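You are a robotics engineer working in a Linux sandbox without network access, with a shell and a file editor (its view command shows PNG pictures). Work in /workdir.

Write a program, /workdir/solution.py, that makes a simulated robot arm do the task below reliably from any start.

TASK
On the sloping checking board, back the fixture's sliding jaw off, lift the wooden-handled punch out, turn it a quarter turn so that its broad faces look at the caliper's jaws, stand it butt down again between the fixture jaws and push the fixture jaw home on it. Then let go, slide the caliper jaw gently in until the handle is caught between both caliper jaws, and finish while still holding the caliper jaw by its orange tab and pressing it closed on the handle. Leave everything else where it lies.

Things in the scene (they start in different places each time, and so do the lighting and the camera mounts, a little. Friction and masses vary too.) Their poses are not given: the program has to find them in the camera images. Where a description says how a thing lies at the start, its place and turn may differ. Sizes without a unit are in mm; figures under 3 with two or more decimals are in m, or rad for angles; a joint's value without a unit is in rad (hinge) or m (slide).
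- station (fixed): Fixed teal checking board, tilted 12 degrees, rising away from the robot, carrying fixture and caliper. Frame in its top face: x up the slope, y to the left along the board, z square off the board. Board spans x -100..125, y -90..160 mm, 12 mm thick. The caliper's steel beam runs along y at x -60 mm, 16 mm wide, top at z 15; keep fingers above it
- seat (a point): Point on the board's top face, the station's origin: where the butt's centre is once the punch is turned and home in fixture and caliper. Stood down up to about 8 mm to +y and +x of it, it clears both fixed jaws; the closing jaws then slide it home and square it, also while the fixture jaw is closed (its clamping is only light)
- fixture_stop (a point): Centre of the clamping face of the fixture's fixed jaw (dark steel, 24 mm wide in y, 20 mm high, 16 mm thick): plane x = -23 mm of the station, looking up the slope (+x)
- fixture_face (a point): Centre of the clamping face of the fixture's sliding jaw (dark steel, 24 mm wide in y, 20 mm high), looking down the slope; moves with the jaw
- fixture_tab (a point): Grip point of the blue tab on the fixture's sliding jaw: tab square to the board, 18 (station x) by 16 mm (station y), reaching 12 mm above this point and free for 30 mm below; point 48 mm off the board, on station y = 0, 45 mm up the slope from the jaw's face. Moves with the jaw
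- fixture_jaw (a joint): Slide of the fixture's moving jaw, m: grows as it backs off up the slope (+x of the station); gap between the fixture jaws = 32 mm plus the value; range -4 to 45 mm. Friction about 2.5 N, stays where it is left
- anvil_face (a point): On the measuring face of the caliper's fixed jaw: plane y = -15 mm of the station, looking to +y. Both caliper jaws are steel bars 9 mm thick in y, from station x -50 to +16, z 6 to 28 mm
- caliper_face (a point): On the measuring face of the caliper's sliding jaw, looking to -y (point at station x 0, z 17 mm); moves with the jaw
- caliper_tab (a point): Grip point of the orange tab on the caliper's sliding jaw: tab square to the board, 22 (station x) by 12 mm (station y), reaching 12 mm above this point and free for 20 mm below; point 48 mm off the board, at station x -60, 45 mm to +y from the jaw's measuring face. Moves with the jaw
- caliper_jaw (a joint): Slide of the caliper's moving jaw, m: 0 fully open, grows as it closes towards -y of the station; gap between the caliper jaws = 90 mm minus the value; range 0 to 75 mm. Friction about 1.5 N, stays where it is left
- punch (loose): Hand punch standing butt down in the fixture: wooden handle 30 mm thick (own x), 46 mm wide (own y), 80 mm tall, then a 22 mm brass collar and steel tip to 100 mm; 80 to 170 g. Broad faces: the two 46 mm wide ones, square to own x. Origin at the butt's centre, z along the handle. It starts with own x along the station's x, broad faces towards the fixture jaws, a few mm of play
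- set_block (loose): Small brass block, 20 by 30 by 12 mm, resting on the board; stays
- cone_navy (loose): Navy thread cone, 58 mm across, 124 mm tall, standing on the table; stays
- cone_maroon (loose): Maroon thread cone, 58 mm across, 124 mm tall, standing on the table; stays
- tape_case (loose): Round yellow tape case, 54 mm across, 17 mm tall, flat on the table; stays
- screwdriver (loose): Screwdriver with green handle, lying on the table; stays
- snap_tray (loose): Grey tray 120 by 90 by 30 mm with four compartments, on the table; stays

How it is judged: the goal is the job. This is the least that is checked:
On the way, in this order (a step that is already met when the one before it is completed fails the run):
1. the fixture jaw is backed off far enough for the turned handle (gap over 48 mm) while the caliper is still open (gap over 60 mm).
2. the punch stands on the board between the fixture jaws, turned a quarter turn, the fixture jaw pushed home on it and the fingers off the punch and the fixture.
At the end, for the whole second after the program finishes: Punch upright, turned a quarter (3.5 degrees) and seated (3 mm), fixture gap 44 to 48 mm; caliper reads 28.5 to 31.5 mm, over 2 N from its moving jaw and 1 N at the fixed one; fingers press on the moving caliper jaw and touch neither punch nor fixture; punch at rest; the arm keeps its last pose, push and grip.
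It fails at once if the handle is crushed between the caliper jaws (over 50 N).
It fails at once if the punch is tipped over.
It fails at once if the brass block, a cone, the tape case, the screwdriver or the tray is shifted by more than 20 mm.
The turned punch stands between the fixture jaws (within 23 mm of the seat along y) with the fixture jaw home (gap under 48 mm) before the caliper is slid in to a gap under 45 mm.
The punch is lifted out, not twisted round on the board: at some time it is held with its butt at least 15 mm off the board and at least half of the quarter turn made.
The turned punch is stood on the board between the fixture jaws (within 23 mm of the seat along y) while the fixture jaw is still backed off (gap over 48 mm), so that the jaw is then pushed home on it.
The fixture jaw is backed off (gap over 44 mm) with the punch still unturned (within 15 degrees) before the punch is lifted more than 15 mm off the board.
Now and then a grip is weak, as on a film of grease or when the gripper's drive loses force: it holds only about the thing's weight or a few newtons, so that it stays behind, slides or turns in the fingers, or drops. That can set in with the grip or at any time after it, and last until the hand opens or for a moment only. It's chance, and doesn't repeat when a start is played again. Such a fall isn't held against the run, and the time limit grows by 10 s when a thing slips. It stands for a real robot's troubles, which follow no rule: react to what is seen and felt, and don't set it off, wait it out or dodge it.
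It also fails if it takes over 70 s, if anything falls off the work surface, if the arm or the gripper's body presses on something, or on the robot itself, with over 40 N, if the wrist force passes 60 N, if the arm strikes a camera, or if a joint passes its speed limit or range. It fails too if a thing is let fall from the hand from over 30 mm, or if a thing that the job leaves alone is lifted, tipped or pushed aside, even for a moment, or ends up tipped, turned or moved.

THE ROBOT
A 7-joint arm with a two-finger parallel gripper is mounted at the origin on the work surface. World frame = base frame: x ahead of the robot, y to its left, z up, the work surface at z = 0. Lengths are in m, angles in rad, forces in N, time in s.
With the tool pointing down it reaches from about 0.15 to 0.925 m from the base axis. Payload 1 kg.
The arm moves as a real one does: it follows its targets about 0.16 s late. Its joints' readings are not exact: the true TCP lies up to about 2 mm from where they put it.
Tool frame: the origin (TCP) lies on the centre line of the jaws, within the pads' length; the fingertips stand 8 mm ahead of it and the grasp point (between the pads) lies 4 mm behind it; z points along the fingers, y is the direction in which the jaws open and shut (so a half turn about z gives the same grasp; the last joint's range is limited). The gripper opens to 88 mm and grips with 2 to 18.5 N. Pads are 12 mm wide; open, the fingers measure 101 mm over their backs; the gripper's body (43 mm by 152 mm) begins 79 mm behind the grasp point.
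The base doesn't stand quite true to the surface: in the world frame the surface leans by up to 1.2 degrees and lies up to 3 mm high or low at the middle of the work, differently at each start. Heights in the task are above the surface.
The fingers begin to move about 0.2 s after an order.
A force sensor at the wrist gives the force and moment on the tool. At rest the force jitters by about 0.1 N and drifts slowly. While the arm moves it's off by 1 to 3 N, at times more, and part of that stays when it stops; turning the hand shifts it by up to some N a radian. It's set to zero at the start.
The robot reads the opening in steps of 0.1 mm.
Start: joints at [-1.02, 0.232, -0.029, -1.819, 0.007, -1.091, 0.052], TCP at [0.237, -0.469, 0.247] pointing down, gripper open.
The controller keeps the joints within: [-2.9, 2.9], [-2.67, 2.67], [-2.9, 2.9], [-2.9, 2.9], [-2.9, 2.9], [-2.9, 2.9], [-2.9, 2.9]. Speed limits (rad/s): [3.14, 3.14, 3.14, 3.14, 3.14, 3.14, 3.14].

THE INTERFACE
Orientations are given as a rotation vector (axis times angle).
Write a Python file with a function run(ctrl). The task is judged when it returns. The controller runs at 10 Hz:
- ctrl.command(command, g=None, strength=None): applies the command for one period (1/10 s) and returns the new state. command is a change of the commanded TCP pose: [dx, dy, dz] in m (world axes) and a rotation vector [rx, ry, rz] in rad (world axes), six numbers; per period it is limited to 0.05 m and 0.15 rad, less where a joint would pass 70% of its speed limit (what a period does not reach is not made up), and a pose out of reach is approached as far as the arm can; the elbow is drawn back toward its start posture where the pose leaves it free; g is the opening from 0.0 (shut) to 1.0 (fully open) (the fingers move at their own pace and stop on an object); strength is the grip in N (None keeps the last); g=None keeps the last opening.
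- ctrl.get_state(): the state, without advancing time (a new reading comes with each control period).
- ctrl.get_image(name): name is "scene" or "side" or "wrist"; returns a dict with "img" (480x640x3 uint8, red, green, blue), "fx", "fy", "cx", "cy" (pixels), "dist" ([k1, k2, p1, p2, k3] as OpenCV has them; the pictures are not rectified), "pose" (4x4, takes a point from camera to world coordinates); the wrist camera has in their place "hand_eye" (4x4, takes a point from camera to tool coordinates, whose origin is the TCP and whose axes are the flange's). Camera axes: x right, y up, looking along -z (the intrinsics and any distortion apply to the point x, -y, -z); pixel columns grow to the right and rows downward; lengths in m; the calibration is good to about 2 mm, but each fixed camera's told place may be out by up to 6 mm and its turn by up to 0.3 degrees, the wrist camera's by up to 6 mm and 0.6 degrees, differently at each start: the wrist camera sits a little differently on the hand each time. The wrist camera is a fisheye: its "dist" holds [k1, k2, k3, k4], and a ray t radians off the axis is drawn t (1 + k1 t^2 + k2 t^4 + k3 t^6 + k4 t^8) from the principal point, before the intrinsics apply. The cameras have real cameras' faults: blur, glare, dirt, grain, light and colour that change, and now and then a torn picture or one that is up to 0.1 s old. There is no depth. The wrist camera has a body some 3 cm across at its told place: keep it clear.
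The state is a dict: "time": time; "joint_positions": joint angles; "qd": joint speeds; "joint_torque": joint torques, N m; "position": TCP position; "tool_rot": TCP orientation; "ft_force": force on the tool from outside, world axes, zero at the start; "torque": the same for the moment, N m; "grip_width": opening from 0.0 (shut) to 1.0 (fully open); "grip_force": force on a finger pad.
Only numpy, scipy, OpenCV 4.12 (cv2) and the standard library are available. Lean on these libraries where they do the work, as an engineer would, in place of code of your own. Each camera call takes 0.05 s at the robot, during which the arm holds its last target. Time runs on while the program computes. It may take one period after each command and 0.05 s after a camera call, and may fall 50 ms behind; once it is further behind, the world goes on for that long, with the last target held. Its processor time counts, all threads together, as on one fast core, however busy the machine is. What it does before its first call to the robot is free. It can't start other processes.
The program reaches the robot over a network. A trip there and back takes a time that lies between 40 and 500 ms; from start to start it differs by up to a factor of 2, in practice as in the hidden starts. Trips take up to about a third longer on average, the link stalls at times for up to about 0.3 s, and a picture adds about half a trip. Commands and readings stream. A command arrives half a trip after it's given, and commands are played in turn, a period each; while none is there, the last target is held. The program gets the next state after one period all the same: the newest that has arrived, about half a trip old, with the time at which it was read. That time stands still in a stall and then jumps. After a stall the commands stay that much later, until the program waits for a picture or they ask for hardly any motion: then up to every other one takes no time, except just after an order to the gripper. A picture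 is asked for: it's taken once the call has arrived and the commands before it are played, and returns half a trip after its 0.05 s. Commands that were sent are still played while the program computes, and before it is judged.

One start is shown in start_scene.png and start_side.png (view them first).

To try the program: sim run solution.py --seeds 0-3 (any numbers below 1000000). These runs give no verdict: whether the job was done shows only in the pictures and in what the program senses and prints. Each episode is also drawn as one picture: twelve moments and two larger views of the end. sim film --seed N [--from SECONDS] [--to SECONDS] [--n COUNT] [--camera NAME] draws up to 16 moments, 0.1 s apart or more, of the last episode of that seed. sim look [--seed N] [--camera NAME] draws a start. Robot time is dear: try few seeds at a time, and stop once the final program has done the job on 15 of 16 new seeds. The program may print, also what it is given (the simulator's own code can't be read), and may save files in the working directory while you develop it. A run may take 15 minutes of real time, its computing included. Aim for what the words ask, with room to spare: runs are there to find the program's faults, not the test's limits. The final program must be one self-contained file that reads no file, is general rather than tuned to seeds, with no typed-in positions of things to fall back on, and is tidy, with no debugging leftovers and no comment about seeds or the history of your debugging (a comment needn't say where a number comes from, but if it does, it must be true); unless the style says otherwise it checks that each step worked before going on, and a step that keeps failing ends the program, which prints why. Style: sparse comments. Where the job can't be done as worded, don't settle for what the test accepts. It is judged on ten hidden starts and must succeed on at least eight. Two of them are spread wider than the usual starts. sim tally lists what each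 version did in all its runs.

View /workdir/start_scene.png

View /workdir/start_side.png

```bash
cd /workdir; ls -la; sim --help; sim run --help; sim look --help; sim film --help; nproc; python3 -V
```

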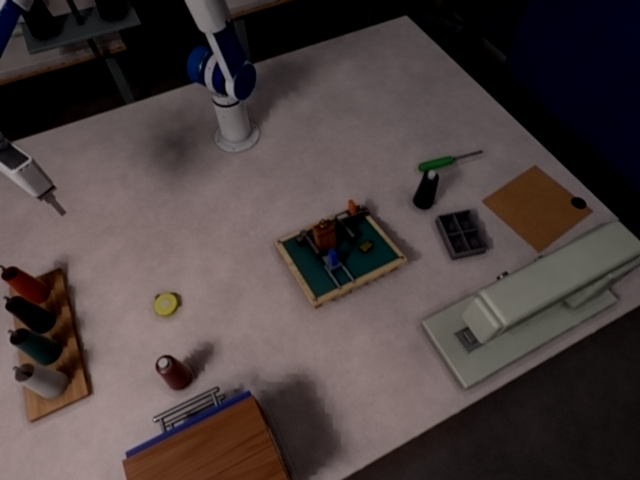

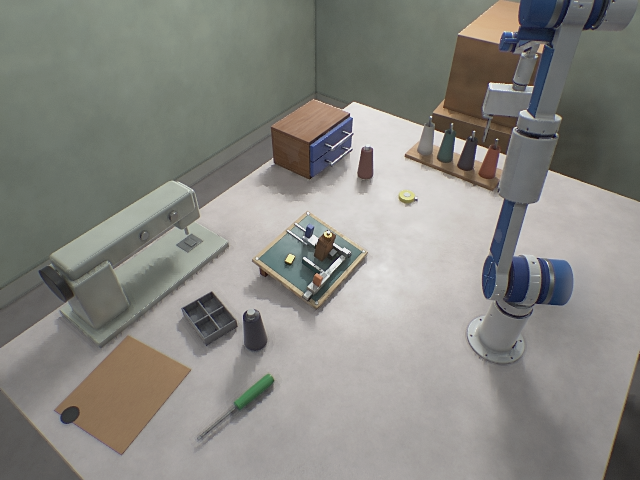

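```text
total 732
drwxr-xr-x  3 agent agent   4096 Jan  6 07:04 .
drwxr-xr-x 23 root  root    4096 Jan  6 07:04 ..
drwxr-xr-x  2 agent agent   4096 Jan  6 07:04 pics
-rw-r--r--  1 agent agent 341911 Jan  1  1970 start_scene.png
-rw-r--r--  1 agent agent 390955 Jan  1  1970 start_side.png
usage: sim [-h] {run,look,film,tally} ...

positional arguments:
  {run,look,film,tally}

options:
  -h, --help            show this help message and exit
usage: sim run [-h] [--seeds SEEDS] [--film] program

positional arguments:
  program

options:
  -h, --help     show this help message and exit
  --seeds SEEDS
  --film
usage: sim look [-h] [--seed SEED] [--camera CAMERA]

options:
  -h, --help       show this help message and exit
  --seed SEED
  --camera CAMERA
usage: sim film [-h] [--seed SEED] [--from START] [--to STOP] [--n N]
                [--camera CAMERA]

options:
  -h, --help       show this help message and exit
  --seed SEED
  --from START
  --to STOP
  --n N
  --camera CAMERA
4
Python 3.13.15
```

```bash
cd /workdir; mkdir -p data; cat > probe.py <<'E'
import numpy as np, cv2, pickle, time
def run(ctrl):
    s=ctrl.get_state()
    print(s)
    out={'s':s}
    for n in ['scene','side','wrist']:
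        im=ctrl.get_image(n); out[n]=im
        print(n,{k:v for k,v in im.items() if k!='img'}, ctrl.get_state()['time'])
    pickle.dump(out,open('data/start_%d.pkl'%int(time.time()*1000),'wb'))
E
sim run probe.py --seeds 0-3; ls data pics; sim look --seed 0 --camera wrist
```

```text
seed 0: ran (1.67 s)
  peaks (forces smoothed over 0.04 s; joint_speed as a share of its limit): {'wrist_N': 0.01, 'joint_speed': 0.0}
  printed:
    {'time': 0.0, 'joint_positions': array([-1.01949519,  0.23151122, -0.02862528, -1.82031931,  0.00759896,
           -1.09105038,  0.0521027 ]), 'qd': array([-6.23909277e-04, -5.14394459e-04, -8.96177901e-04,  1.07936865e-03,
            1.43372259e-04, -2.24697781e-04, -9.24083175e-06]), 'joint_torque': array([ -0.09742122, -13.03805185,  -0.37656769,   5.87858675,
            -0.23078342,   0.03523738,   0.02070451]), 'position': array([ 0.23656467, -0.46810819,  0.24611899]), 'tool_rot': array([-2.67522831e+00,  1.64567693e+00,  1.50674372e-03]), 'ft_force': array([0., 0., 0.]), 'torque': array([-0.00352302, -0.00227882, -0.00529918]), 'grip_force': 0.0, 'grip_width': 1.0005447117566952}
    scene {'fx': 439.52, 'fy': 439.52, 'cx': 319.5, 'cy': 239.5, 'dist': array([-0.05,  0.06,  0.  ,  0.  ,  0.  ]), 'pose': array([[ 0.49484893, -0.74945579,  0.43981876,  0.95850876],
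           [ 0.86889513,  0.41971165, -0.26241832, -0.23204766],
           [ 0.01207387,  0.51201381,  0.85889236,  0.99822005],
           [ 0.        ,  0.        ,  0.        ,  1.        ]])} 0.1
    side {'fx': 461.38, 'fy': 461.38, 'cx': 319.5, 'cy': 239.5, 'dist': array([-0.,  0.,  0.,  0.,  0.]), 'pose': array([[-0.81027072,  0.41466822, -0.41413963, -0.02025155],
           [-0.58600983, -0.5644201 ,  0.58139697,  0.76835274],
           [ 0.00733812,  0.71377883,  0.70033273,  0.96602864],
           [ 0.        ,  0.        ,  0.        ,  1.        ]])} 0.2083
    wrist {'fx': 419.3, 'fy': 419.0, 'cx': 319.5, 'cy': 239.5, 'dist': array([-0.012,  0.   ,  0.   ,  0.   ]), 'hand_eye': array([[ 3.93142304e-04,  9.64485498e-01,  2.64135515e-01,
             6.91899874e-02],
           [ 9.99999580e-01, -1.60453176e-04, -9.02519215e-04,
             1.47333006e-03],
           [-8.28085312e-04,  2.64135759e-01, -9.64485155e-01,
            -1.39743513e-01],
           [ 0.00000000e+00,  0.00000000e+00,  0.00000000e+00,
             1.00000000e+00]])} 0.35
seed 1: ran (1.72 s)
  peaks (forces smoothed over 0.04 s; joint_speed as a share of its limit): {'wrist_N': 0.01, 'joint_speed': 0.0}
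  printed:
    {'time': 0.0, 'joint_positions': array([-1.01951246,  0.23215854, -0.02865195, -1.82032069,  0.00758324,
           -1.09103571,  0.05209888]), 'qd': array([-5.25162609e-04,  6.02089034e-05,  1.01230332e-03, -7.12286408e-05,
            2.62387713e-04,  1.57485813e-03,  4.08014026e-04]), 'joint_torque': array([  0.12943665, -10.77546025,  -0.23790884,   5.89417949,
            -0.19343482,   0.04314635,   0.02031853]), 'position': array([ 0.23654758, -0.46813099,  0.24578124]), 'tool_rot': array([-2.67497310e+00,  1.64557931e+00,  2.41026591e-03]), 'ft_force': array([0., 0., 0.]), 'torque': array([ 0.00522929, -0.01196437,  0.00353978]), 'grip_force': 0.0, 'grip_width': 1.0005447117566952}
    scene {'fx': 439.52, 'fy': 439.52, 'cx': 319.5, 'cy': 239.5, 'dist': array([-0.05,  0.06,  0.  ,  0.  ,  0.  ]), 'pose': array([[ 0.53032968, -0.70999916,  0.46330511,  0.97721653],
           [ 0.84777556,  0.44747786, -0.28467555, -0.24353965],
           [-0.00519938,  0.54375064,  0.83923073,  0.95424234],
           [ 0.        ,  0.        ,  0.        ,  1.        ]])} 0.1
    side {'fx': 461.38, 'fy': 461.38, 'cx': 319.5, 'cy': 239.5, 'dist': array([-0.,  0.,  0.,  0.,  0.]), 'pose': array([[-8.28641794e-01,  3.93588900e-01, -3.98045919e-01,
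            -5.23605130e-03],
           [-5.59778831e-01, -5.83468882e-01,  5.88397590e-01,
             7.94795569e-01],
           [-6.60646828e-04,  7.10388515e-01,  7.03809436e-01,
             9.78024163e-01],
           [ 0.00000000e+00,  0.00000000e+00,  0.00000000e+00,
             1.00000000e+00]])} 0.2417
    wrist {'fx': 419.3, 'fy': 419.0, 'cx': 319.5, 'cy': 239.5, 'dist': array([-0.012,  0.   ,  0.   ,  0.   ]), 'hand_eye': array([[ 3.93142304e-04,  9.64485498e-01,  2.64135515e-01,
             6.91898535e-02],
           [ 9.99999580e-01, -1.60453176e-04, -9.02519215e-04,
             1.47493902e-03],
           [-8.28085312e-04,  2.64135759e-01, -9.64485155e-01,
            -1.39745683e-01],
           [ 0.00000000e+00,  0.00000000e+00,  0.00000000e+00,
             1.00000000e+00]])} 0.3917
seed 2: ran (1.72 s)
  peaks (forces smoothed over 0.04 s; joint_speed as a share of its limit): {'wrist_N': 0.01, 'joint_speed': 0.0}
  printed:
    {'time': 0.0, 'joint_positions': array([-1.01948657,  0.23215713, -0.02862088, -1.81944315,  0.00760261,
           -1.09104051,  0.05210054]), 'qd': array([ 2.48254110e-04,  2.17358004e-04,  5.15675120e-04, -9.35073931e-04,
           -2.10184613e-05,  1.44645775e-03,  8.98341590e-05]), 'joint_torque': array([-1.49743618e-01, -1.07626479e+01, -4.30768314e-01,  6.66386408e+00,
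           -2.28867418e-01,  4.14277923e-02, -3.54747639e-03]), 'position': array([ 0.23679559, -0.46848774,  0.24613682]), 'tool_rot': array([-2.67535191e+00,  1.64571765e+00,  1.18511399e-03]), 'ft_force': array([0., 0., 0.]), 'torque': array([ 0.00131698,  0.00687076, -0.00374207]), 'grip_force': 0.0, 'grip_width': 1.0005447117566952}
    scene {'fx': 439.52, 'fy': 439.52, 'cx': 319.5, 'cy': 239.5, 'dist': array([-0.05,  0.06,  0.  ,  0.  ,  0.  ]), 'pose': array([[ 0.48315034, -0.75338272,  0.446072  ,  0.97340203],
           [ 0.87553526,  0.41461354, -0.2480597 , -0.22700551],
           [ 0.0019364 ,  0.51040189,  0.85993381,  0.98098123],
           [ 0.        ,  0.        ,  0.        ,  1.        ]])} 0.1083
    side {'fx': 461.38, 'fy': 461.38, 'cx': 319.5, 'cy': 239.5, 'dist': array([-0.,  0.,  0.,  0.,  0.]), 'pose': array([[-0.8159243 ,  0.40156487, -0.41594855, -0.02782108],
           [-0.57810751, -0.57623489,  0.57770672,  0.78297462],
           [-0.00769734,  0.71182793,  0.70231172,  1.00066223],
           [ 0.        ,  0.        ,  0.        ,  1.        ]])} 0.25
    wrist {'fx': 419.3, 'fy': 419.0, 'cx': 319.5, 'cy': 239.5, 'dist': array([-0.012,  0.   ,  0.   ,  0.   ]), 'hand_eye': array([[ 3.93142304e-04,  9.64485498e-01,  2.64135515e-01,
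             6.91876835e-02],
           [ 9.99999580e-01, -1.60453176e-04, -9.02519215e-04,
             1.48048107e-03],
           [-8.28085312e-04,  2.64135759e-01, -9.64485155e-01,
            -1.39749942e-01],
           [ 0.00000000e+00,  0.00000000e+00,  0.00000000e+00,
             1.00000000e+00]])} 0.4
seed 3: ran (1.64 s)
  peaks (forces smoothed over 0.04 s; joint_speed as a share of its limit): {'wrist_N': 0.01, 'joint_speed': 0.0}
  printed:
    {'time': 0.0, 'joint_positions': array([-1.01948258,  0.23217379, -0.02860656, -1.82031498,  0.00761239,
           -1.09068444,  0.05210085]), 'qd': array([ 6.42290173e-05,  3.23735812e-04, -2.20595971e-04, -3.58831105e-04,
           -4.48256361e-05, -7.14181968e-04, -2.63031129e-04]), 'joint_torque': array([ -0.20050131, -11.02550508,  -0.5059034 ,   5.79827778,
            -0.23589778,   0.0349988 ,   0.02506394]), 'position': array([ 0.2366398 , -0.4681996 ,  0.24577339]), 'tool_rot': array([-2.67513413e+00,  1.64557031e+00,  1.91280984e-03]), 'ft_force': array([0., 0., 0.]), 'torque': array([-0.00348032, -0.00483827, -0.00739856]), 'grip_force': 0.0, 'grip_width': 1.0005447117566952}
    scene {'fx': 439.52, 'fy': 439.52, 'cx': 319.5, 'cy': 239.5, 'dist': array([-0.05,  0.06,  0.  ,  0.  ,  0.  ]), 'pose': array([[ 0.49409511, -0.7566273 ,  0.42823492,  0.95706441],
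           [ 0.86934052,  0.42383698, -0.25418355, -0.23589223],
           [ 0.01082042,  0.49787281,  0.86718255,  0.99118503],
           [ 0.        ,  0.        ,  0.        ,  1.        ]])} 0.0917
    side {'fx': 461.38, 'fy': 461.38, 'cx': 319.5, 'cy': 239.5, 'dist': array([-0.,  0.,  0.,  0.,  0.]), 'pose': array([[-0.81989573,  0.37678125, -0.43105322, -0.05992653],
           [-0.57242777, -0.55248992,  0.60587238,  0.7974373 ],
           [-0.0098712 ,  0.74349901,  0.66866418,  0.94692026],
           [ 0.        ,  0.        ,  0.        ,  1.        ]])} 0.2167
    wrist {'fx': 419.3, 'fy': 419.0, 'cx': 319.5, 'cy': 239.5, 'dist': array([-0.012,  0.   ,  0.   ,  0.   ]), 'hand_eye': array([[ 3.93142304e-04,  9.64485498e-01,  2.64135515e-01,
             6.91887159e-02],
           [ 9.99999580e-01, -1.60453176e-04, -9.02519215e-04,
             1.47561067e-03],
           [-8.28085312e-04,  2.64135759e-01, -9.64485155e-01,
            -1.39744632e-01],
           [ 0.00000000e+00,  0.00000000e+00,  0.00000000e+00,
             1.00000000e+00]])} 0.325
4 run
data:
start_1799219062138.pkl
start_1799219062214.pkl
start_1799219062409.pkl
start_1799219062444.pkl

pics:
picture: /workdir/pics/look_1.png
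```

```bash
cd /workdir; cat > v.py <<'E'
import pickle,glob,cv2,numpy as np
rows=[]
for f in sorted(glob.glob('data/start*')):
    d=pickle.load(open(f,'rb'))
    rows.append(np.hstack([d[n]['img'] for n in['scene','side','wrist']]))
cv2.imwrite('a.png',np.vstack(rows)[...,::-1])
E
python3 v.py; sim look --seed 1 --camera scene;  sim look --seed 5 
```

View /workdir/a.png

```text
picture: /workdir/pics/look_2.png
picture: /workdir/pics/look_3.png
```

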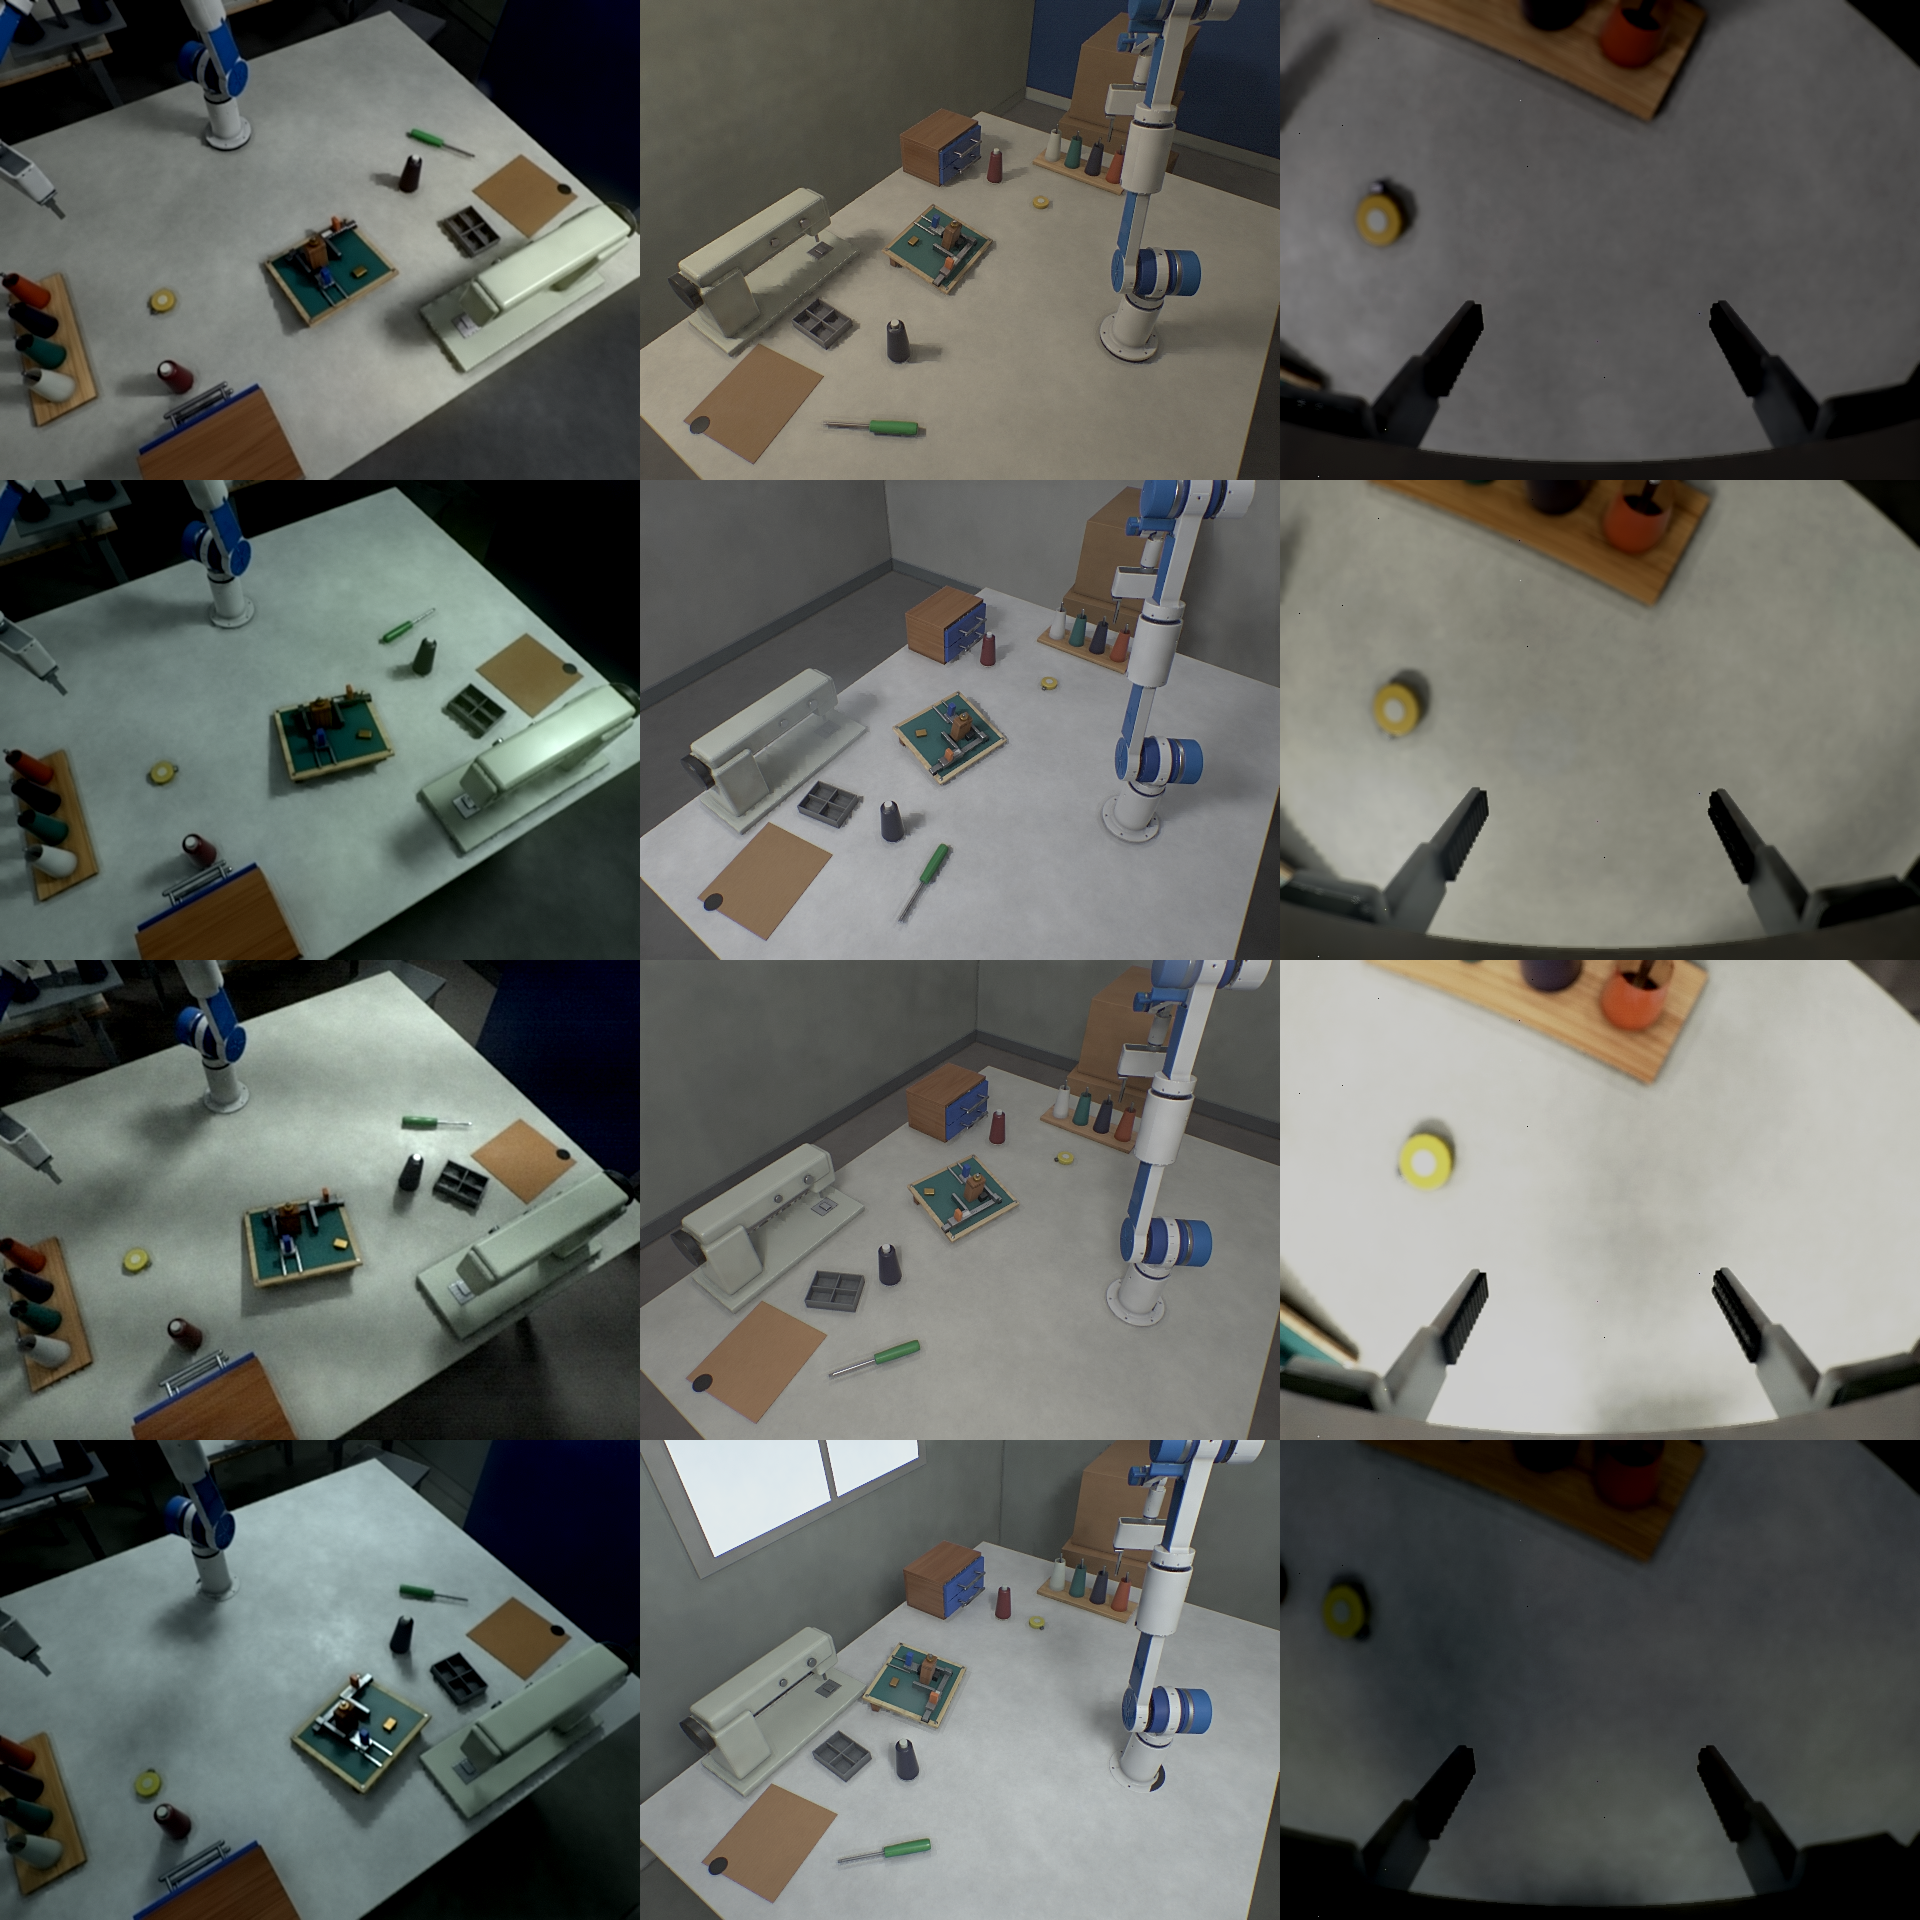

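```bash
cd /workdir; cat > v.py <<'E'
import pickle,glob,cv2,numpy as np
rows=[]
C={'scene':[(330,270),(333,255),(302,280),(360,295)],'side':[(300,250),(310,255),(322,240),(275,245)]}
fs=sorted(glob.glob('data/start*'))
for n in C:
    r=[]
    for f,(x,y) in zip(fs,C[n]):
        d=pickle.load(open(f,'rb'))
        r.append(cv2.resize(d[n]['img'][y-80:y+80,x-80:x+80],None,fx=3,fy=3,interpolation=cv2.INTER_CUBIC))
    rows.append(np.hstack(r))
cv2.imwrite('a.png',np.vstack(rows)[...,::-1])
E
python3 v.py; python3 -c "
import cv2;print(cv2.imread('pics/look_2.png').shape)"
```

View /workdir/a.png

```text
(480, 640, 3)
```

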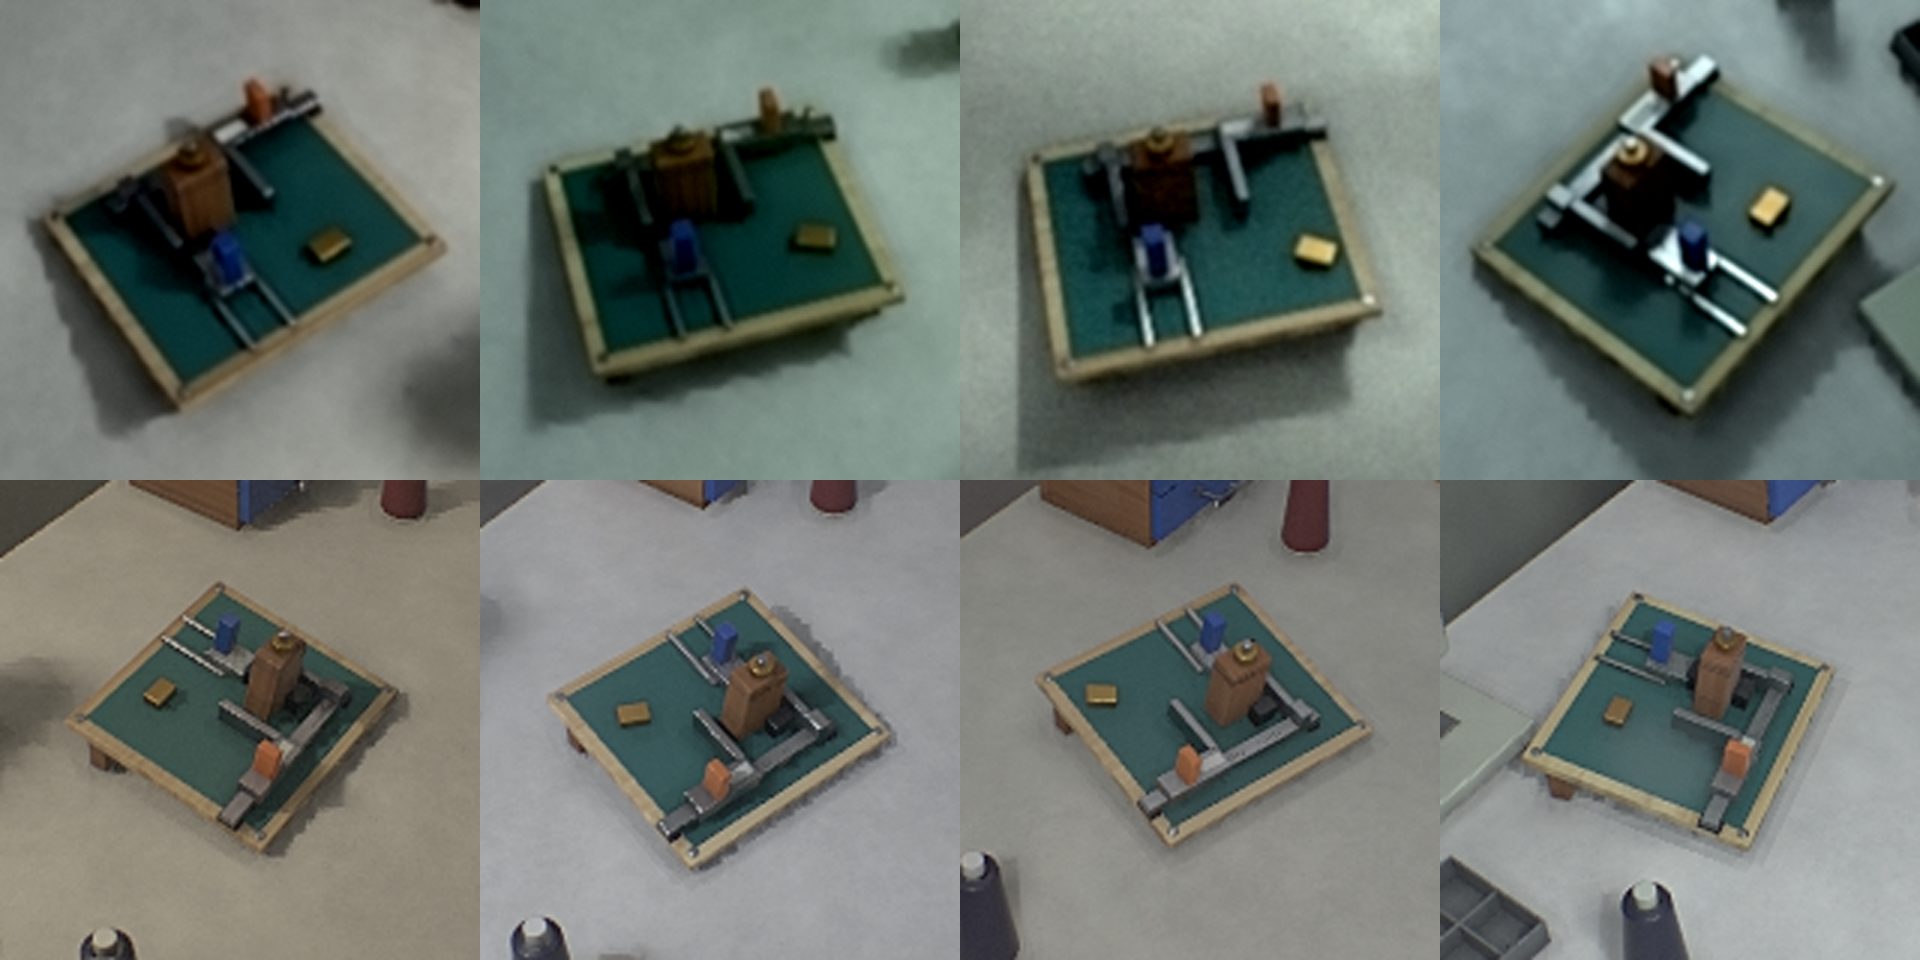

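```bash
cd /workdir; cat > base.py <<'E'
import cv2
import numpy as np
from scipy.ndimage import map_coordinates
from scipy.optimize import least_squares
from scipy.spatial.transform import Rotation as Rot

cv2.setNumThreads(1)
MM = 1e-3
TILT = np.radians(12)

def frame(R, p):
    T = np.eye(4)
    T[:3, :3], T[:3, 3] = R, p
    return T

def twist(v):
    return frame(cv2.Rodrigues(np.asarray(v[3:6], float))[0], v[:3])

def apply(T, pts):
    return np.asarray(pts) @ T[:3, :3].T + T[:3, 3]

def tool_pose(s):
    return frame(Rot.from_rotvec(s["tool_rot"]).as_matrix(), s["position"])

def station_pose(x, y, z, yaw):
    return frame(Rot.from_euler("ZY", [yaw, -TILT]).as_matrix(), [x, y, z])

class View:
    def __init__(self, shot, tool=None):
        self.img = shot["img"]
        self.K = np.array([[shot["fx"], 0, shot["cx"]], [0, shot["fy"], shot["cy"]], [0, 0, 1.0]])
        self.dist = np.asarray(shot["dist"], float)
        self.tool = tool
        self.mount = np.asarray(shot["pose" if tool is None else "hand_eye"]) @ np.diag([1.0, -1, -1, 1])

    def pose(self, fix=np.eye(4)):
        return self.mount if self.tool is None else self.tool @ self.mount @ fix

    def project(self, pts):
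        pts = np.ascontiguousarray(pts, float).reshape(-1, 1, 3)
        fn = cv2.projectPoints if self.tool is None else cv2.fisheye.projectPoints
        return fn(pts, np.zeros(3), np.zeros(3), self.K, self.dist)[0].reshape(-1, 2)

    def rays(self, px):
        px = np.ascontiguousarray(px, float).reshape(-1, 1, 2)
        fn = cv2.undistortPoints if self.tool is None else cv2.fisheye.undistortPoints
        xy = fn(px, self.K, self.dist).reshape(-1, 2)
        return np.c_[xy, np.ones(len(xy))]

def teal_hull(img):
    f = cv2.GaussianBlur(img, (0, 0), 1.0).astype(np.float32)
    white = np.median(f[120:400:4, 120:520:4].reshape(-1, 3), axis=0)
    r, g, b = np.moveaxis(f / white + 0.03, 2, 0)
    mask = ((g > 1.2 * r) & (b > 1.1 * r) & (g > 0.85 * b) & (g > 0.07)).astype(np.uint8)
    mask = cv2.morphologyEx(mask, cv2.MORPH_OPEN, np.ones((3, 3), np.uint8))
    n, lab = cv2.connectedComponents(cv2.dilate(mask, np.ones((11, 11), np.uint8)))
    k = 1 + np.argmax(np.bincount(lab[mask > 0], minlength=n)[1:])
    return cv2.convexHull(cv2.findNonZero(((lab == k) & (mask > 0)).astype(np.uint8))).reshape(-1, 2), mask

FACE = np.array([[-90, -80, 0], [115, -80, 0], [115, 150, 0], [-90, 150, 0]]) * MM
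def coarse(views):
    hulls = [teal_hull(v.img)[0] for v in views]
    A, b = np.zeros((3, 3)), np.zeros(3)
    for v, h in zip(views, hulls):
        m = cv2.moments(h)
        d = v.mount[:3, :3] @ v.rays([m["m10"] / m["m00"], m["m01"] / m["m00"]])[0]
        P = np.eye(3) - np.outer(d, d) / (d @ d)
        A += P; b += P @ v.mount[:3, 3]
    c = np.linalg.solve(A, b)
    ang = np.linspace(0, 2 * np.pi, 32, endpoint=False)
    dirs = np.array([np.cos(ang), np.sin(ang)])
    def res(p):
        W = apply(station_pose(*p), FACE)
        return np.concatenate([(v.project(apply(np.linalg.inv(v.mount), W)) @ dirs).max(0) - (h @ dirs).max(0) for v, h in zip(views, hulls)])
    fits = []
    for yaw in np.arctan2(c[1], c[0]) + np.array([-.6, 0, .6]):
        p = c - station_pose(0, 0, 0, yaw)[:3, :3] @ FACE.mean(0)
        fits.append(least_squares(res, [*p, yaw], loss="soft_l1", x_scale=[1,1,1,10]))
    f = min(fits, key=lambda f: f.cost)
    print([(round(g.cost,1), g.x.round(3)) for g in fits])
    return station_pose(*f.x)
E
cat > v.py <<'E'
from base import *
import pickle,glob
rows=[]
for f in sorted(glob.glob('data/start*')):
    d=pickle.load(open(f,'rb'))
    vs=[View(d[n]) for n in ['scene','side']]
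    S=coarse(vs); r=[]
    for v in vs:
        h,m=teal_hull(v.img); im=v.img.copy(); im[m>0]=(255,0,255)
        cv2.polylines(im,[v.project(apply(np.linalg.inv(v.mount)@S,FACE)).round().astype(np.int32)],True,(255,255,0))
        r.append(im)
    rows.append(np.vstack(r))
cv2.imwrite('a.png',np.hstack(rows)[...,::-1])
E
python3 v.py
```

View /workdir/a.png

```text
[(np.float64(211.8), array([ 0.553, -0.013,  0.028,  0.047])), (np.float64(211.8), array([ 0.553, -0.013,  0.028,  0.047])), (np.float64(211.2), array([ 0.554, -0.014,  0.031,  0.096]))]
[(np.float64(214.3), array([ 0.508,  0.018,  0.029, -0.25 ])), (np.float64(214.3), array([ 0.508,  0.018,  0.029, -0.25 ])), (np.float64(351.9), array([0.56 , 0.031, 0.023, 1.345]))]
[(np.float64(182.9), array([ 0.509, -0.063,  0.027, -0.26 ])), (np.float64(182.9), array([ 0.509, -0.063,  0.027, -0.26 ])), (np.float64(182.9), array([ 0.509, -0.063,  0.027, -0.26 ]))]
[(np.float64(3281.4), array([ 1.028,  0.161,  0.057, -0.578])), (np.float64(3281.1), array([ 1.03 ,  0.163,  0.061, -0.546])), (np.float64(3201.6), array([1.065, 0.153, 0.088, 0.96 ]))]
```

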